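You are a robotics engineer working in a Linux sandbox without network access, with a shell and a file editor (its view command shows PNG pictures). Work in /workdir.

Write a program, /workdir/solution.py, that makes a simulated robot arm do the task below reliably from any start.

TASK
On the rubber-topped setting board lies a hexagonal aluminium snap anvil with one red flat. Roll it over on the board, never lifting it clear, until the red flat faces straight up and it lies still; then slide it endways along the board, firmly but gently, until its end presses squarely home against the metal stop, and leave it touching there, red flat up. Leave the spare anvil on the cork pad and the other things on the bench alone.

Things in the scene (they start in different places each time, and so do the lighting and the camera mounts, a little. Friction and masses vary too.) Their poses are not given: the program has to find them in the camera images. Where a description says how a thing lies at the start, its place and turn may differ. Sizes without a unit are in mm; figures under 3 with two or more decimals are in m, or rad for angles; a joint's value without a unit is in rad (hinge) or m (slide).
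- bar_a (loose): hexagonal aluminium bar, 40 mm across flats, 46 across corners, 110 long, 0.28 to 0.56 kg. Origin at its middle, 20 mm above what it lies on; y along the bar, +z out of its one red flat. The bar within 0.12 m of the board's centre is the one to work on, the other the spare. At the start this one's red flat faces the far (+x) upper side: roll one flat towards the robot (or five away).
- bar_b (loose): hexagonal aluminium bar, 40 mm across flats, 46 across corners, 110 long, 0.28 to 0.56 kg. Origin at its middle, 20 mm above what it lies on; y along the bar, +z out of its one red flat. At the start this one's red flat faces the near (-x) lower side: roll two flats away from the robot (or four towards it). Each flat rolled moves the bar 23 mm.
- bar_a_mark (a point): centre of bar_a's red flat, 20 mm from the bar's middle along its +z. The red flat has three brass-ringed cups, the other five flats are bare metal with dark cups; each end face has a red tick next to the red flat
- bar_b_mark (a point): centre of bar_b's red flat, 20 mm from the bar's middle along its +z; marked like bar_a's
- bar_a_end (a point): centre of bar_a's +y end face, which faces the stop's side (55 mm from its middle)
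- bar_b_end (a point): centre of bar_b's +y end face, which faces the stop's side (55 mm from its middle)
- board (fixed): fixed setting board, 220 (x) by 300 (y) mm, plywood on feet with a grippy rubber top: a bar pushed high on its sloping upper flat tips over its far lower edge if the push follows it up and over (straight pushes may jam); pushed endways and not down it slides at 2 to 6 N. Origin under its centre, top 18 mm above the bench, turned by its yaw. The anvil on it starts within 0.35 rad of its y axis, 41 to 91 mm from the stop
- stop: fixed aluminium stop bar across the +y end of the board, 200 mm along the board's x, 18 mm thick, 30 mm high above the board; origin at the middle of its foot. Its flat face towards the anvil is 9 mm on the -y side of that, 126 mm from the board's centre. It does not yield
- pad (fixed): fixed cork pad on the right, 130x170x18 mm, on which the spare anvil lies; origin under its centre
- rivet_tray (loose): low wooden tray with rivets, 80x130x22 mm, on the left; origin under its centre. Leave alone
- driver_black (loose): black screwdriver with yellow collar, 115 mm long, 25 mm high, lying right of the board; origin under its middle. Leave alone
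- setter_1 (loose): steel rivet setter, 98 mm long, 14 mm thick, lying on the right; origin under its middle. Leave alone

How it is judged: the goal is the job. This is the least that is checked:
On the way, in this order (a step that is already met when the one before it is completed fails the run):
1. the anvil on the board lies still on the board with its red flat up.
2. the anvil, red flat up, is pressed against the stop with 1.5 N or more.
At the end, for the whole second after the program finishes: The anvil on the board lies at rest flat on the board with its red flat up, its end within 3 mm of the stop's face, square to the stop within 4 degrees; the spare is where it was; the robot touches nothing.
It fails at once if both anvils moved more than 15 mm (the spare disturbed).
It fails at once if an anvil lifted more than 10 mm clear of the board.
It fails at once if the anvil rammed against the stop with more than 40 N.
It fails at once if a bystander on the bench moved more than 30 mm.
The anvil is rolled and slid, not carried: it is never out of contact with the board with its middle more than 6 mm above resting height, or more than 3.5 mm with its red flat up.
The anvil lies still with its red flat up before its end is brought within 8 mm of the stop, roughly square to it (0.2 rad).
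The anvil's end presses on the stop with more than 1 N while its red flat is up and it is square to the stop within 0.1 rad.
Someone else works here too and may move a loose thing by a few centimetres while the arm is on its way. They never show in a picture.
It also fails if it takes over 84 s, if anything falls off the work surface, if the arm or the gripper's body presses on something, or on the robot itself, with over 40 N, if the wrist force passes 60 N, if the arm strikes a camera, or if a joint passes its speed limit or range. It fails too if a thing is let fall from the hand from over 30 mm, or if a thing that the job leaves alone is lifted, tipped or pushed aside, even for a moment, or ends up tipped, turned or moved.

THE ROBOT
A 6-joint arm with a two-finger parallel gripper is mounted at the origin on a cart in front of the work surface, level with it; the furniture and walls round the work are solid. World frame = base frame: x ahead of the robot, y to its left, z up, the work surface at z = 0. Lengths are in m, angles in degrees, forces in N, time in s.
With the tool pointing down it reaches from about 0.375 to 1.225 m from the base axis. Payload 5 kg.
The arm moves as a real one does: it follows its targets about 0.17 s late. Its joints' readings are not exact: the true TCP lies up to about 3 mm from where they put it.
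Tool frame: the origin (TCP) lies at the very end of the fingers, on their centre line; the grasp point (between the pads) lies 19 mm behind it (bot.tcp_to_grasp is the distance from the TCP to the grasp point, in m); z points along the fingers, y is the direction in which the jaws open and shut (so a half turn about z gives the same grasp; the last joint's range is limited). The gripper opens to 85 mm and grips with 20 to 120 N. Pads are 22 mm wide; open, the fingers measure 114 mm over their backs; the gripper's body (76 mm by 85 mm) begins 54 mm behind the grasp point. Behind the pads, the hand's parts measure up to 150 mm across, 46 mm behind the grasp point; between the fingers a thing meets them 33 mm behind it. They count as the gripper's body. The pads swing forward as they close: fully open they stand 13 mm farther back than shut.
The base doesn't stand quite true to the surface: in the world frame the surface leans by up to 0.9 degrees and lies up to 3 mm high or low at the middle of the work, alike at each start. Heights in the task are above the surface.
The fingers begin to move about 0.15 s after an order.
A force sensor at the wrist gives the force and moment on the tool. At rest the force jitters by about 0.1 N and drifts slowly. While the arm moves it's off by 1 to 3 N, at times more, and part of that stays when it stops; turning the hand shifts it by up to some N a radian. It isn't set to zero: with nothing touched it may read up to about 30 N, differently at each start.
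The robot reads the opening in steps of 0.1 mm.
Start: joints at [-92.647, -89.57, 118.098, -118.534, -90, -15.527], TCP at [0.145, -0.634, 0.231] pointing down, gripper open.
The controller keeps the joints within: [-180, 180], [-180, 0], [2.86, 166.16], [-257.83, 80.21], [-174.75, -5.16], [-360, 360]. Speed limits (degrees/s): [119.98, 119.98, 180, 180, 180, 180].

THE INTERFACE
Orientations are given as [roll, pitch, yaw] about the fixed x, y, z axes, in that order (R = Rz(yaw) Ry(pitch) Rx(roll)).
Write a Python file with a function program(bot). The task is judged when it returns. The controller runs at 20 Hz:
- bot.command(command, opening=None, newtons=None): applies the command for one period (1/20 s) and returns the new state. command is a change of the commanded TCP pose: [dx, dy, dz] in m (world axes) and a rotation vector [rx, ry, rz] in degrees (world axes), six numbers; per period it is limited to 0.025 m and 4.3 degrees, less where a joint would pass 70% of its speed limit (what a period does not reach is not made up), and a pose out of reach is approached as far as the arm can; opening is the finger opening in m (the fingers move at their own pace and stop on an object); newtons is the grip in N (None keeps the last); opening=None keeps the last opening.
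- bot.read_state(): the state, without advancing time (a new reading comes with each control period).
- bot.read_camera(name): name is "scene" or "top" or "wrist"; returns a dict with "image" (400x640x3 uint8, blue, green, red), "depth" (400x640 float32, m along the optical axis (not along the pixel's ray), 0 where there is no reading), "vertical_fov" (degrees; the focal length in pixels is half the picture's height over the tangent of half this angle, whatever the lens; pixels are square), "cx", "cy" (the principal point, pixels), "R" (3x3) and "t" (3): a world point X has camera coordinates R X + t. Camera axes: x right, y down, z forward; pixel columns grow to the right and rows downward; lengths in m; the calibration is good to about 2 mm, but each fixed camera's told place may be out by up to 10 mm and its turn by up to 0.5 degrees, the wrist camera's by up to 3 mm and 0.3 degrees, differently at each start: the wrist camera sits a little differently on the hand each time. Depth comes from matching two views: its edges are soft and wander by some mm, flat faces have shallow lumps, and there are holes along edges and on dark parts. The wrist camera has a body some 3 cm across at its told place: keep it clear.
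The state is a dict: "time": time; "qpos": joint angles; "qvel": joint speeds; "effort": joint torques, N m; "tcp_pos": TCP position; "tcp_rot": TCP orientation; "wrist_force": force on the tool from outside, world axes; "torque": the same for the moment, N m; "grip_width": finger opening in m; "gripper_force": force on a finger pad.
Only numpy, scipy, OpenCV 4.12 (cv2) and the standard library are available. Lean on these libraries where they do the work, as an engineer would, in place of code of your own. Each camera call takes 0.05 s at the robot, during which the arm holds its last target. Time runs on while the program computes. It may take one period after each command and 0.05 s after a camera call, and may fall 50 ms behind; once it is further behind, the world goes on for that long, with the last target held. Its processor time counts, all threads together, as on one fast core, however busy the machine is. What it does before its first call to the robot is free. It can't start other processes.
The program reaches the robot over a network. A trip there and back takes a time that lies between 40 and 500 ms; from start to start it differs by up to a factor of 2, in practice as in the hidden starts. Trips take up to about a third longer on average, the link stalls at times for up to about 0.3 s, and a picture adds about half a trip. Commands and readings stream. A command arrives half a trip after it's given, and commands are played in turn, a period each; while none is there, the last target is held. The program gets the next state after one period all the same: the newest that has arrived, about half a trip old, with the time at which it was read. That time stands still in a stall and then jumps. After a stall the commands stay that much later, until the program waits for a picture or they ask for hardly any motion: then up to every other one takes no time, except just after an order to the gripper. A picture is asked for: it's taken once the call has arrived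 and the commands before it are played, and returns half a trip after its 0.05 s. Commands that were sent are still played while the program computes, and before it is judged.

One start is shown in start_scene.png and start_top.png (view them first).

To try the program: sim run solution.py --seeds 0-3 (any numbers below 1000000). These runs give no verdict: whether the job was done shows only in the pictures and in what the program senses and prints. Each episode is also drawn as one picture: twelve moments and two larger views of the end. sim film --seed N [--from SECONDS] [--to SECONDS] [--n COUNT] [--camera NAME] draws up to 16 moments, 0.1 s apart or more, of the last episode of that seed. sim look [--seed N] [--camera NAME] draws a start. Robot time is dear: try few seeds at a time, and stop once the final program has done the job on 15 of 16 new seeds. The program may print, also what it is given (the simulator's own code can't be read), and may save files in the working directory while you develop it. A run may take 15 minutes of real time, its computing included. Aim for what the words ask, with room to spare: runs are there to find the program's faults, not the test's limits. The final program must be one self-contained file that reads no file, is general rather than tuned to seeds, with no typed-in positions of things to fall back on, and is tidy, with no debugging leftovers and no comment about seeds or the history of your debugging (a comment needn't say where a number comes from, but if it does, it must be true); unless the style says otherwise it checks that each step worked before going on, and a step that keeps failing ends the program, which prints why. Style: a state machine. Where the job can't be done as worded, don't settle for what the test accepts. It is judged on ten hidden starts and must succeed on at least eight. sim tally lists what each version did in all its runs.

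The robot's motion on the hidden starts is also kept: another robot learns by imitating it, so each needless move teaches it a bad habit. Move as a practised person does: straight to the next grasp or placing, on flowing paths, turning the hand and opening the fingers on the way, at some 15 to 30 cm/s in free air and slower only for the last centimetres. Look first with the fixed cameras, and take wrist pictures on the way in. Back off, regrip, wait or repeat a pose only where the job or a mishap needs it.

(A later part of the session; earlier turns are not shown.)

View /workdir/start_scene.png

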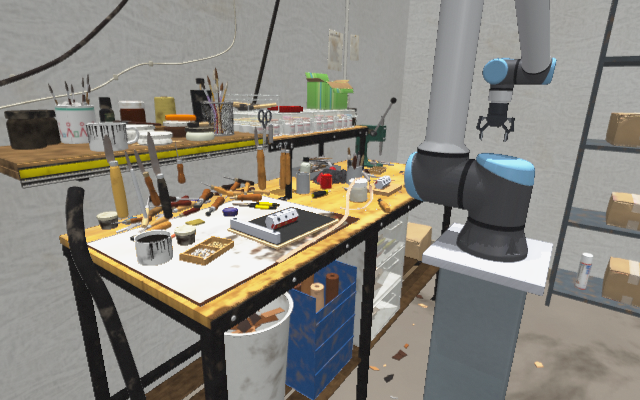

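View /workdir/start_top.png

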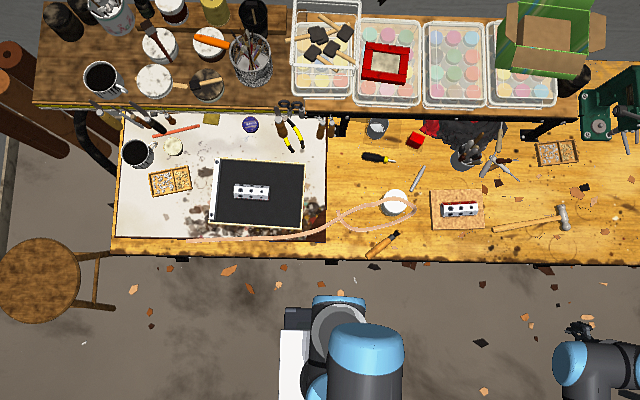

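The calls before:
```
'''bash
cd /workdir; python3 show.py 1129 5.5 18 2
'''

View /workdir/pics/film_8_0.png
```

```text
5.56 cmd 573.09 239.56 67.43 tcp 566.55 272.25 88.60 yaw 98.7 F   0.4   0.5   0.5 M 0.05 0.03 0.01 w 75.0 0.0 
5.66 cmd 574.03 234.96 59.96 tcp 568.33 263.83 83.24 yaw 98.7 F   0.0   0.4   0.1 M 0.02 0.02 -0.00 w 75.0 0.0 
5.76 cmd 574.18 234.23 50.26 tcp 570.42 253.45 76.58 yaw 98.7 F  -0.3   0.2  -0.4 M -0.06 0.00 -0.01 w 75.0 0.0 
5.86 cmd 574.18 234.23 40.39 tcp 572.28 244.30 69.94 yaw 98.7 F   0.1  -0.6   0.1 M -0.09 -0.00 -0.00 w 75.0 0.0 
5.96 cmd 574.18 234.23 30.54 tcp 573.53 238.40 62.50 yaw 98.7 F  -0.4  -0.6  -0.2 M -0.09 -0.01 0.00 w 75.0 0.0 
6.06 cmd 573.70 234.16 23.63 tcp 574.06 235.71 53.70 yaw 98.7 F   0.3  -0.6   0.5 M -0.06 -0.00 -0.00 w 75.0 0.0 
6.15 cmd 570.44 233.66 21.49 tcp 574.20 234.79 44.96 yaw 98.7 F   0.0   0.1  -0.0 M -0.05 0.01 -0.00 w 75.0 0.0 
6.26 cmd 566.12 233.01 22.01 tcp 574.22 234.40 34.94 yaw 98.7 F  -0.0   0.3   0.0 M -0.03 0.01 -0.01 w 75.0 0.0 
6.36 cmd 562.73 232.49 24.89 tcp 573.53 234.17 27.74 yaw 98.7 F   0.1   0.2  -0.7 M -0.03 -0.03 0.00 w 75.0 0.0 
6.45 cmd 559.76 232.04 28.17 tcp 571.52 233.82 24.00 yaw 98.7 F   0.4  -0.0  -0.7 M -0.02 -0.02 -0.01 w 75.0 0.0 
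6.55 cmd 556.80 231.58 31.44 tcp 568.12 233.30 22.81 yaw 98.7 F   0.1   0.4  -0.3 M -0.03 0.01 -0.01 w 75.0 0.0 
6.66 cmd 553.84 231.13 34.72 tcp 564.39 232.74 24.25 yaw 98.7 F   2.8   0.4  -0.1 M 0.13 -0.84 -0.01 w 75.0 1.6 
6.76 cmd 550.87 230.68 38.00 tcp 561.79 232.32 27.19 yaw 98.7 F   4.0   0.5   1.2 M 0.16 -1.09 -0.01 w 75.0 2.0 
6.85 cmd 547.91 230.23 41.28 tcp 559.24 231.90 30.14 yaw 98.7 F   4.3   1.0   2.0 M 0.17 -1.22 -0.01 w 75.0 2.1 
6.96 cmd 544.95 229.78 44.55 tcp 555.94 231.40 33.58 yaw 98.7 F   1.6   0.5   1.3 M 0.04 -0.56 -0.02 w 75.0 0.9 
7.05 cmd 541.80 229.30 46.03 tcp 552.80 230.94 36.29 yaw 98.7 F   0.5  -0.2  -0.7 M -0.04 -0.03 -0.01 w 75.0 0.1 
7.16 cmd 536.98 228.56 43.75 tcp 549.39 230.45 39.70 yaw 98.7 F  -0.1   0.5  -0.5 M -0.02 -0.03 -0.00 w 75.0 0.1 
7.26 cmd 536.12 228.43 41.07 tcp 546.43 230.00 42.86 yaw 98.7 F  -0.1  -0.2  -0.2 M -0.03 0.01 -0.01 w 75.0 0.0 
7.36 cmd 541.00 229.18 37.36 tcp 543.27 229.52 44.63 yaw 98.7 F  -0.3  -0.2   0.5 M -0.02 -0.02 -0.00 w 75.0 0.0 
7.46 cmd 547.94 230.23 33.76 tcp 539.49 228.95 43.99 yaw 98.7 F  -0.2  -0.1   0.4 M -0.03 0.05 -0.00 w 75.0 0.0 
7.56 cmd 554.06 231.17 30.59 tcp 537.83 228.73 41.88 yaw 98.7 F  -0.8  -0.3   0.0 M -0.05 0.10 -0.00 w 75.0 0.0 
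7.66 cmd 556.20 231.49 29.47 tcp 540.20 229.14 38.87 yaw 98.7 F  -0.9  -0.6   0.2 M -0.04 0.07 -0.01 w 75.0 0.0 
8.07 cmd 555.47 231.73 29.48 tcp 555.59 231.39 29.79 yaw 98.7 F  -0.2   0.0   0.1 M -0.03 -0.01 -0.00 w 75.0 0.0 
8.18 cmd 555.47 231.73 29.48 tcp 555.99 231.45 29.57 yaw 98.7 F  -0.1   0.1   0.2 M -0.02 0.01 -0.00 w 75.0 0.0 
8.28 cmd 555.47 231.73 29.48 tcp 556.02 231.52 29.51 yaw 98.6 F  -0.3  -0.1  -0.0 M -0.03 -0.00 0.00 w 75.0 0.0 
8.38 cmd 555.47 231.73 29.48 tcp 555.72 231.64 29.49 yaw 98.5 F  -0.3  -0.1   0.2 M -0.02 0.01 0.00 w 65.7 0.0 
8.47 cmd 555.47 231.73 29.48 tcp 555.55 231.70 29.48 yaw 98.5 F  -0.1  -0.1  -0.1 M -0.03 0.01 0.00 w 51.1 0.0 
8.57 cmd 555.47 231.73 29.48 tcp 555.70 231.74 29.67 yaw 98.4 F  -1.4  -0.6   4.6 M -0.14 0.29 0.01 w 45.0 19.7 
8.67 cmd 555.47 231.73 29.48 tcp 555.70 231.74 29.69 yaw 98.4 F  -1.0  -0.4   4.0 M -0.14 0.17 0.01 w 45.0 19.8 
8.78 cmd 555.47 231.73 29.48 tcp 555.69 231.74 29.68 yaw 98.4 F  -0.9  -0.5   3.7 M -0.14 0.15 0.02 w 45.0 19.9 
8.88 cmd 555.47 231.73 29.48 tcp 555.69 231.74 29.69 yaw 98.4 F  -0.9  -0.5   3.9 M -0.14 0.14 0.03 w 45.0 19.9 
8.97 cmd 555.47 231.73 29.48 tcp 555.70 231.74 29.69 yaw 98.4 F  -1.0  -0.4   3.8 M -0.14 0.14 0.02 w 45.0 19.9 
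9.07 cmd 555.47 231.73 29.48 tcp 555.70 231.74 29.69 yaw 98.4 F  -0.9  -0.6   3.8 M -0.14 0.14 0.03 w 45.0 19.9 
9.18 cmd 555.47 231.73 29.48 tcp 555.70 231.74 29.68 yaw 98.4 F  -0.8  -0.5   3.9 M -0.14 0.14 0.02 w 45.0 19.9 
9.28 cmd 555.47 231.73 29.48 tcp 555.70 231.74 29.68 yaw 98.4 F  -0.9  -0.4   3.8 M -0.14 0.14 0.01 w 45.0 19.9 
9.37 cmd 555.47 231.73 29.48 tcp 555.70 231.74 29.68 yaw 98.4 F  -0.7  -0.5   3.9 M -0.14 0.14 0.01 w 45.0 19.9 
9.47 cmd 555.47 231.73 29.48 tcp 555.70 231.74 29.69 yaw 98.4 F  -0.7  -0.4   3.9 M -0.14 0.14 0.02 w 45.0 19.9 
9.57 cmd 555.47 231.73 29.48 tcp 555.70 231.74 29.69 yaw 98.4 F  -0.8  -0.6   3.9 M -0.14 0.14 0.02 w 45.0 19.9 
9.68 cmd 555.47 231.73 29.38 tcp 555.69 231.74 29.68 yaw 98.4 F  -0.8  -0.3   3.8 M -0.13 0.14 0.02 w 45.0 19.9 
9.78 cmd 555.47 231.73 29.28 tcp 555.70 231.73 29.68 yaw 98.4 F  -0.9  -0.4   3.9 M -0.14 0.14 0.02 w 45.0 19.9 
9.88 cmd 555.47 231.73 29.18 tcp 555.70 231.74 29.67 yaw 98.4 F  -1.2  -0.4   4.7 M -0.16 0.25 0.02 w 45.0 19.9 
9.97 cmd 555.47 231.73 29.08 tcp 555.71 231.74 29.65 yaw 98.4 F  -2.3  -0.7   6.7 M -0.22 0.57 0.03 w 45.0 20.1 
10.07 cmd 555.47 231.73 28.98 tcp 555.73 231.74 29.62 yaw 98.4 F  -3.6  -1.0   9.1 M -0.30 0.95 0.02 w 45.0 20.2 
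10.18 cmd 555.47 231.73 28.88 tcp 555.75 231.74 29.58 yaw 98.4 F  -5.3  -1.4  12.5 M -0.40 1.43 0.02 w 45.0 20.5 
10.28 cmd 555.47 231.73 28.78 tcp 555.76 231.75 29.55 yaw 98.4 F  -6.8  -1.8  15.2 M -0.51 1.88 0.02 w 45.0 20.7 
10.38 cmd 555.47 231.73 28.73 tcp 555.78 231.75 29.51 yaw 98.4 F  -8.4  -2.1  18.3 M -0.61 2.35 0.02 w 45.0 20.9 
10.47 cmd 555.47 231.73 28.73 tcp 555.79 231.75 29.47 yaw 98.4 F -10.0  -2.5  21.3 M -0.71 2.82 0.02 w 45.0 21.2 
10.57 cmd 555.47 231.73 28.73 tcp 555.80 231.75 29.44 yaw 98.4 F -11.4  -2.8  23.9 M -0.80 3.24 0.02 w 45.0 21.4 
10.68 cmd 555.47 231.73 28.73 tcp 555.82 231.75 29.43 yaw 98.4 F -12.3  -3.0  25.6 M -0.86 3.50 0.03 w 45.0 21.5 
10.78 cmd 555.47 231.73 28.73 tcp 555.82 231.75 29.42 yaw 98.4 F -12.4  -3.2  25.8 M -0.89 3.56 0.02 w 45.0 21.5 
10.87 cmd 555.47 231.73 28.73 tcp 555.82 231.75 29.42 yaw 98.4 F -12.6  -3.1  25.9 M -0.88 3.58 0.02 w 45.0 21.5 
10.97 cmd 555.47 231.73 29.10 tcp 555.82 231.76 29.42 yaw 98.4 F -12.5  -3.2  26.3 M -0.89 3.60 0.02 w 45.0 21.5 
11.07 cmd 555.47 231.73 29.48 tcp 555.82 231.75 29.42 yaw 98.4 F -12.5  -3.1  26.1 M -0.89 3.60 0.02 w 45.0 21.5 
11.18 cmd 555.47 231.73 29.48 tcp 555.82 231.75 29.43 yaw 98.4 F -12.0  -3.1  25.2 M -0.86 3.47 0.02 w 45.0 21.5 
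11.27 cmd 555.47 231.73 29.48 tcp 555.77 231.75 29.55 yaw 98.4 F  -6.8  -2.0  14.6 M -0.55 1.92 0.01 w 45.0 20.6 
11.37 cmd 555.47 231.73 29.48 tcp 555.72 231.75 29.64 yaw 98.4 F  -2.5  -1.0   7.0 M -0.28 0.67 0.02 w 45.0 20.1 
11.47 cmd 555.47 231.73 29.48 tcp 555.70 231.74 29.67 yaw 98.4 F  -1.1  -0.7   4.7 M -0.17 0.30 0.02 w 45.0 19.9 
11.57 cmd 555.47 231.73 29.48 tcp 555.70 231.75 29.68 yaw 98.4 F  -0.8  -0.6   4.1 M -0.14 0.18 0.02 w 45.0 19.9 
11.68 cmd 555.39 232.35 29.48 tcp 555.70 231.74 29.69 yaw 98.4 F  -0.6  -0.6   4.0 M -0.12 0.15 0.01 w 45.0 19.9 
11.78 cmd 554.74 237.06 29.48 tcp 555.69 231.75 29.68 yaw 98.4 F  -0.6  -0.4   3.9 M -0.12 0.15 0.02 w 45.0 19.9 
11.88 cmd 553.93 242.99 29.49 tcp 555.69 231.76 29.68 yaw 98.4 F  -0.7  -1.3   3.9 M -0.33 0.13 0.01 w 45.0 19.9 
11.97 cmd 553.12 248.93 29.49 tcp 555.65 232.37 29.69 yaw 98.4 F   0.5  -6.3   3.5 M -1.57 -0.18 -0.01 w 45.0 19.9 
12.07 cmd 552.32 254.86 29.50 tcp 555.29 235.50 29.71 yaw 98.4 F   1.0  -5.5   3.0 M -1.51 -0.24 -0.02 w 45.0 20.0 
12.18 cmd 551.51 260.79 29.50 tcp 554.67 240.36 29.73 yaw 98.3 F   0.5  -5.5   3.7 M -1.52 -0.26 -0.02 w 45.0 20.0 
12.28 cmd 550.70 266.73 29.51 tcp 553.95 245.92 29.77 yaw 98.2 F   0.8  -5.7   4.0 M -1.58 -0.26 -0.02 w 45.0 20.0 
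12.38 cmd 549.89 272.66 29.51 tcp 553.19 251.72 29.80 yaw 98.1 F   0.7  -6.3   4.4 M -1.65 -0.26 -0.01 w 45.0 20.0 
12.47 cmd 549.08 278.60 29.52 tcp 552.43 257.61 29.84 yaw 98.0 F   0.6  -6.3   5.1 M -1.71 -0.28 -0.01 w 45.0 20.1 
12.57 cmd 548.27 284.54 29.52 tcp 551.71 263.03 29.86 yaw 98.0 F   1.0  -6.5   5.9 M -1.80 -0.30 -0.01 w 45.0 20.1 
12.68 cmd 547.46 290.48 29.53 tcp 550.88 269.45 29.89 yaw 97.9 F   1.0  -6.7   6.7 M -1.87 -0.29 -0.01 w 45.0 20.1 
12.78 cmd 546.65 296.42 29.53 tcp 550.10 275.38 29.92 yaw 97.8 F   0.8  -7.3   6.8 M -1.95 -0.31 0.00 w 45.0 20.2 
12.88 cmd 545.84 302.36 29.54 tcp 549.33 281.31 29.96 yaw 97.8 F   1.2  -7.5   7.0 M -2.04 -0.31 -0.00 w 45.0 20.2 
12.97 cmd 545.03 308.30 29.54 tcp 548.56 287.25 30.00 yaw 97.8 F   1.4  -7.9   7.9 M -2.12 -0.33 -0.00 w 45.0 20.2 
13.07 cmd 544.22 314.19 29.55 tcp 547.79 293.18 30.03 yaw 97.8 F   1.0  -7.7   8.2 M -2.21 -0.34 0.01 w 45.0 20.3 
13.18 cmd 543.85 316.96 29.55 tcp 547.02 299.12 30.06 yaw 97.7 F   1.1  -8.0   8.9 M -2.29 -0.34 0.01 w 45.0 20.3 
13.28 cmd 543.81 317.20 29.55 tcp 546.24 305.05 30.10 yaw 97.7 F   1.5  -8.4   9.1 M -2.38 -0.36 -0.00 w 45.0 20.3 
13.38 cmd 543.78 317.44 29.55 tcp 545.51 310.65 30.13 yaw 97.7 F   1.3  -8.1   9.5 M -2.35 -0.36 0.00 w 45.0 20.3 
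13.47 cmd 543.75 317.68 29.55 tcp 545.01 314.33 30.15 yaw 97.8 F   1.0  -8.7   9.9 M -2.40 -0.36 0.00 w 45.0 20.4 
13.57 cmd 543.72 317.91 29.55 tcp 544.78 316.00 30.16 yaw 97.8 F   1.2  -9.1  10.0 M -2.48 -0.37 0.01 w 45.0 20.4 
13.68 cmd 543.68 318.15 29.55 tcp 544.69 316.74 30.17 yaw 97.7 F   1.3  -9.3  10.0 M -2.52 -0.38 0.01 w 45.0 20.4 
13.78 cmd 543.65 318.39 29.55 tcp 544.63 317.15 30.17 yaw 97.7 F   1.4  -9.1   9.9 M -2.53 -0.37 -0.00 w 45.0 20.4 
13.88 cmd 543.62 318.63 29.55 tcp 544.59 317.44 30.17 yaw 97.7 F   1.5  -9.3  10.0 M -2.54 -0.37 0.01 w 45.0 20.4 
13.97 cmd 543.59 318.87 29.55 tcp 544.56 317.69 30.17 yaw 97.7 F   1.5  -9.3  10.0 M -2.54 -0.37 0.01 w 45.0 20.4 
14.07 cmd 543.55 319.10 29.55 tcp 544.53 317.94 30.18 yaw 97.7 F   1.3  -9.1  10.1 M -2.55 -0.38 0.00 w 45.0 20.4 
14.18 cmd 543.52 319.34 29.55 tcp 544.50 318.17 30.17 yaw 97.7 F   1.4  -9.2  10.1 M -2.55 -0.37 0.01 w 45.0 20.4 
14.27 cmd 543.49 319.58 29.55 tcp 544.47 318.39 30.18 yaw 97.7 F   1.4  -9.3  10.1 M -2.55 -0.38 0.01 w 45.0 20.4 
14.37 cmd 543.46 319.82 29.55 tcp 544.44 318.64 30.17 yaw 97.7 F   1.2  -9.3  10.1 M -2.55 -0.38 0.01 w 45.0 20.4 
14.47 cmd 543.42 320.05 29.55 tcp 544.40 318.86 30.17 yaw 97.7 F   1.1  -9.1  10.0 M -2.56 -0.37 0.01 w 45.0 20.4 
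14.57 cmd 543.39 320.29 29.55 tcp 544.38 319.10 30.18 yaw 97.7 F   1.0  -9.3  10.1 M -2.57 -0.37 0.01 w 45.0 20.4 
14.68 cmd 543.36 320.53 29.55 tcp 544.35 319.36 30.18 yaw 97.7 F   1.4  -9.3  10.0 M -2.57 -0.38 0.01 w 45.0 20.4 
14.78 cmd 543.33 320.77 29.55 tcp 544.32 319.60 30.18 yaw 97.7 F   1.4  -9.3  10.1 M -2.57 -0.37 0.01 w 45.0 20.4 
14.87 cmd 543.29 321.01 29.55 tcp 544.28 319.82 30.18 yaw 97.7 F   1.2  -9.3  10.1 M -2.58 -0.38 0.00 w 45.0 20.4 
14.97 cmd 543.26 321.24 29.55 tcp 544.24 320.08 30.18 yaw 97.7 F   1.3  -9.4  10.4 M -2.57 -0.37 0.01 w 45.0 20.4 
15.07 cmd 543.23 321.48 29.55 tcp 544.21 320.32 30.18 yaw 97.7 F   1.4  -9.3  10.3 M -2.58 -0.38 0.01 w 45.0 20.4 
15.18 cmd 543.20 321.72 29.55 tcp 544.19 320.55 30.19 yaw 97.7 F   1.3  -9.5  10.4 M -2.59 -0.38 0.01 w 45.0 20.4 
15.27 cmd 543.16 321.96 29.55 tcp 544.16 320.77 30.18 yaw 97.7 F   1.2  -9.3  10.3 M -2.59 -0.38 0.01 w 45.0 20.4 
15.38 cmd 543.13 322.19 29.55 tcp 544.13 321.03 30.19 yaw 97.7 F   1.4  -9.7  10.3 M -2.59 -0.37 0.01 w 45.0 20.4 
15.47 cmd 543.10 322.43 29.55 tcp 544.10 321.25 30.19 yaw 97.7 F   1.4  -9.6  10.4 M -2.59 -0.37 0.00 w 45.0 20.4 
15.57 cmd 543.07 322.67 29.55 tcp 544.09 321.36 30.18 yaw 97.7 F   1.3 -13.1  11.2 M -3.59 -0.39 0.02 w 45.0 20.5 
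15.68 cmd 543.04 322.91 29.55 tcp 544.07 321.43 30.17 yaw 97.7 F   1.2 -16.6  12.3 M -4.53 -0.35 0.04 w 45.0 20.5 
15.77 cmd 543.00 323.15 29.55 tcp 544.06 321.50 30.17 yaw 97.7 F   1.2 -19.3  13.0 M -5.32 -0.33 0.04 w 45.0 20.6 
15.88 cmd 542.97 323.38 29.55 tcp 544.06 321.57 30.17 yaw 97.7 F   1.0 -22.8  14.0 M -6.26 -0.30 0.06 w 45.0 20.6 
15.97 cmd 542.97 323.38 29.55 tcp 544.05 321.63 30.16 yaw 97.7 F   0.9 -25.9  14.9 M -7.12 -0.28 0.08 w 45.0 20.7 
16.07 cmd 542.97 323.38 29.55 tcp 544.00 321.87 30.12 yaw 97.7 F   2.4 -24.5  11.8 M -6.74 -0.69 0.10 w 45.0 20.6 
16.17 cmd 542.97 323.38 29.55 tcp 543.96 322.08 30.08 yaw 97.7 F   3.1 -22.9  10.2 M -6.29 -0.87 0.06 w 45.0 20.4 
16.27 cmd 542.97 323.38 29.55 tcp 543.94 322.17 30.06 yaw 97.7 F   3.3 -23.1   9.7 M -6.33 -0.96 -0.00 w 45.0 20.4 
16.37 cmd 542.97 323.38 29.55 tcp 543.95 322.21 30.05 yaw 97.7 F   3.2 -23.5  10.0 M -6.43 -0.93 0.06 w 45.0 20.4 
16.48 cmd 542.97 323.38 29.55 tcp 543.94 322.21 30.05 yaw 97.7 F   3.2 -23.6  10.1 M -6.48 -0.91 0.07 w 45.0 20.4 
16.57 cmd 542.97 323.38 29.55 tcp 543.95 322.22 30.05 yaw 97.7 F   3.1 -23.7  10.1 M -6.48 -0.92 0.07 w 45.0 20.4 
16.68 cmd 542.97 323.38 29.55 tcp 543.94 322.21 30.05 yaw 97.7 F   3.1 -23.7  10.0 M -6.48 -0.92 0.06 w 45.0 20.4 
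16.77 cmd 542.97 323.38 29.55 tcp 543.95 322.22 30.06 yaw 97.7 F   3.2 -23.7  10.1 M -6.49 -0.92 0.06 w 45.0 20.4 
16.88 cmd 542.97 323.38 29.55 tcp 543.95 322.21 30.05 yaw 97.7 F   3.1 -23.8  10.1 M -6.48 -0.92 0.07 w 45.0 20.4 
16.98 cmd 542.97 323.38 29.55 tcp 543.95 322.21 30.06 yaw 97.7 F   3.2 -23.7  10.0 M -6.49 -0.93 0.06 w 45.0 20.4 
17.07 cmd 542.97 323.38 29.55 tcp 543.94 322.22 30.05 yaw 97.7 F   3.1 -23.7  10.0 M -6.49 -0.91 0.06 w 45.0 20.4 
17.17 cmd 542.97 323.38 29.55 tcp 543.94 322.21 30.05 yaw 97.7 F   3.1 -23.9  10.1 M -6.48 -0.92 0.06 w 45.0 20.4 
17.27 cmd 542.97 323.38 29.55 tcp 543.33 323.04 29.76 yaw 97.7 F  -0.4  -0.3  -0.3 M 0.01 0.05 0.00 w 52.1 0.0 
17.38 cmd 542.97 323.38 29.55 tcp 543.00 323.34 29.57 yaw 97.8 F  -0.0  -0.3  -0.3 M -0.02 0.01 -0.00 w 67.7 0.0 
17.48 cmd 542.97 323.38 29.55 tcp 542.97 323.38 29.56 yaw 97.8 F  -0.0  -0.2  -0.1 M -0.03 0.02 -0.00 w 75.0 0.0 
17.57 cmd 542.97 323.38 29.55 tcp 542.97 323.38 29.55 yaw 97.8 F  -0.1  -0.3  -0.2 M -0.03 0.02 -0.01 w 75.0 0.0 
17.68 cmd 542.97 323.38 29.55 tcp 542.97 323.38 29.55 yaw 97.8 F  -0.1  -0.3  -0.2 M -0.03 0.01 0.00 w 75.0 0.0 
17.77 cmd 542.97 323.38 30.52 tcp 542.97 323.39 29.55 yaw 97.8 F   0.1  -0.3  -0.2 M -0.03 0.01 -0.00 w 75.0 0.0 
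17.88 cmd 542.97 323.38 35.20 tcp 542.98 323.38 29.56 yaw 97.8 F  -0.0  -0.4  -0.2 M -0.03 0.02 0.00 w 75.0 0.0 
17.98 cmd 542.97 323.38 45.19 tcp 542.96 323.38 29.58 yaw 97.8 F  -0.0  -0.3  -0.2 M -0.04 0.01 -0.01 w 75.0 0.0
```

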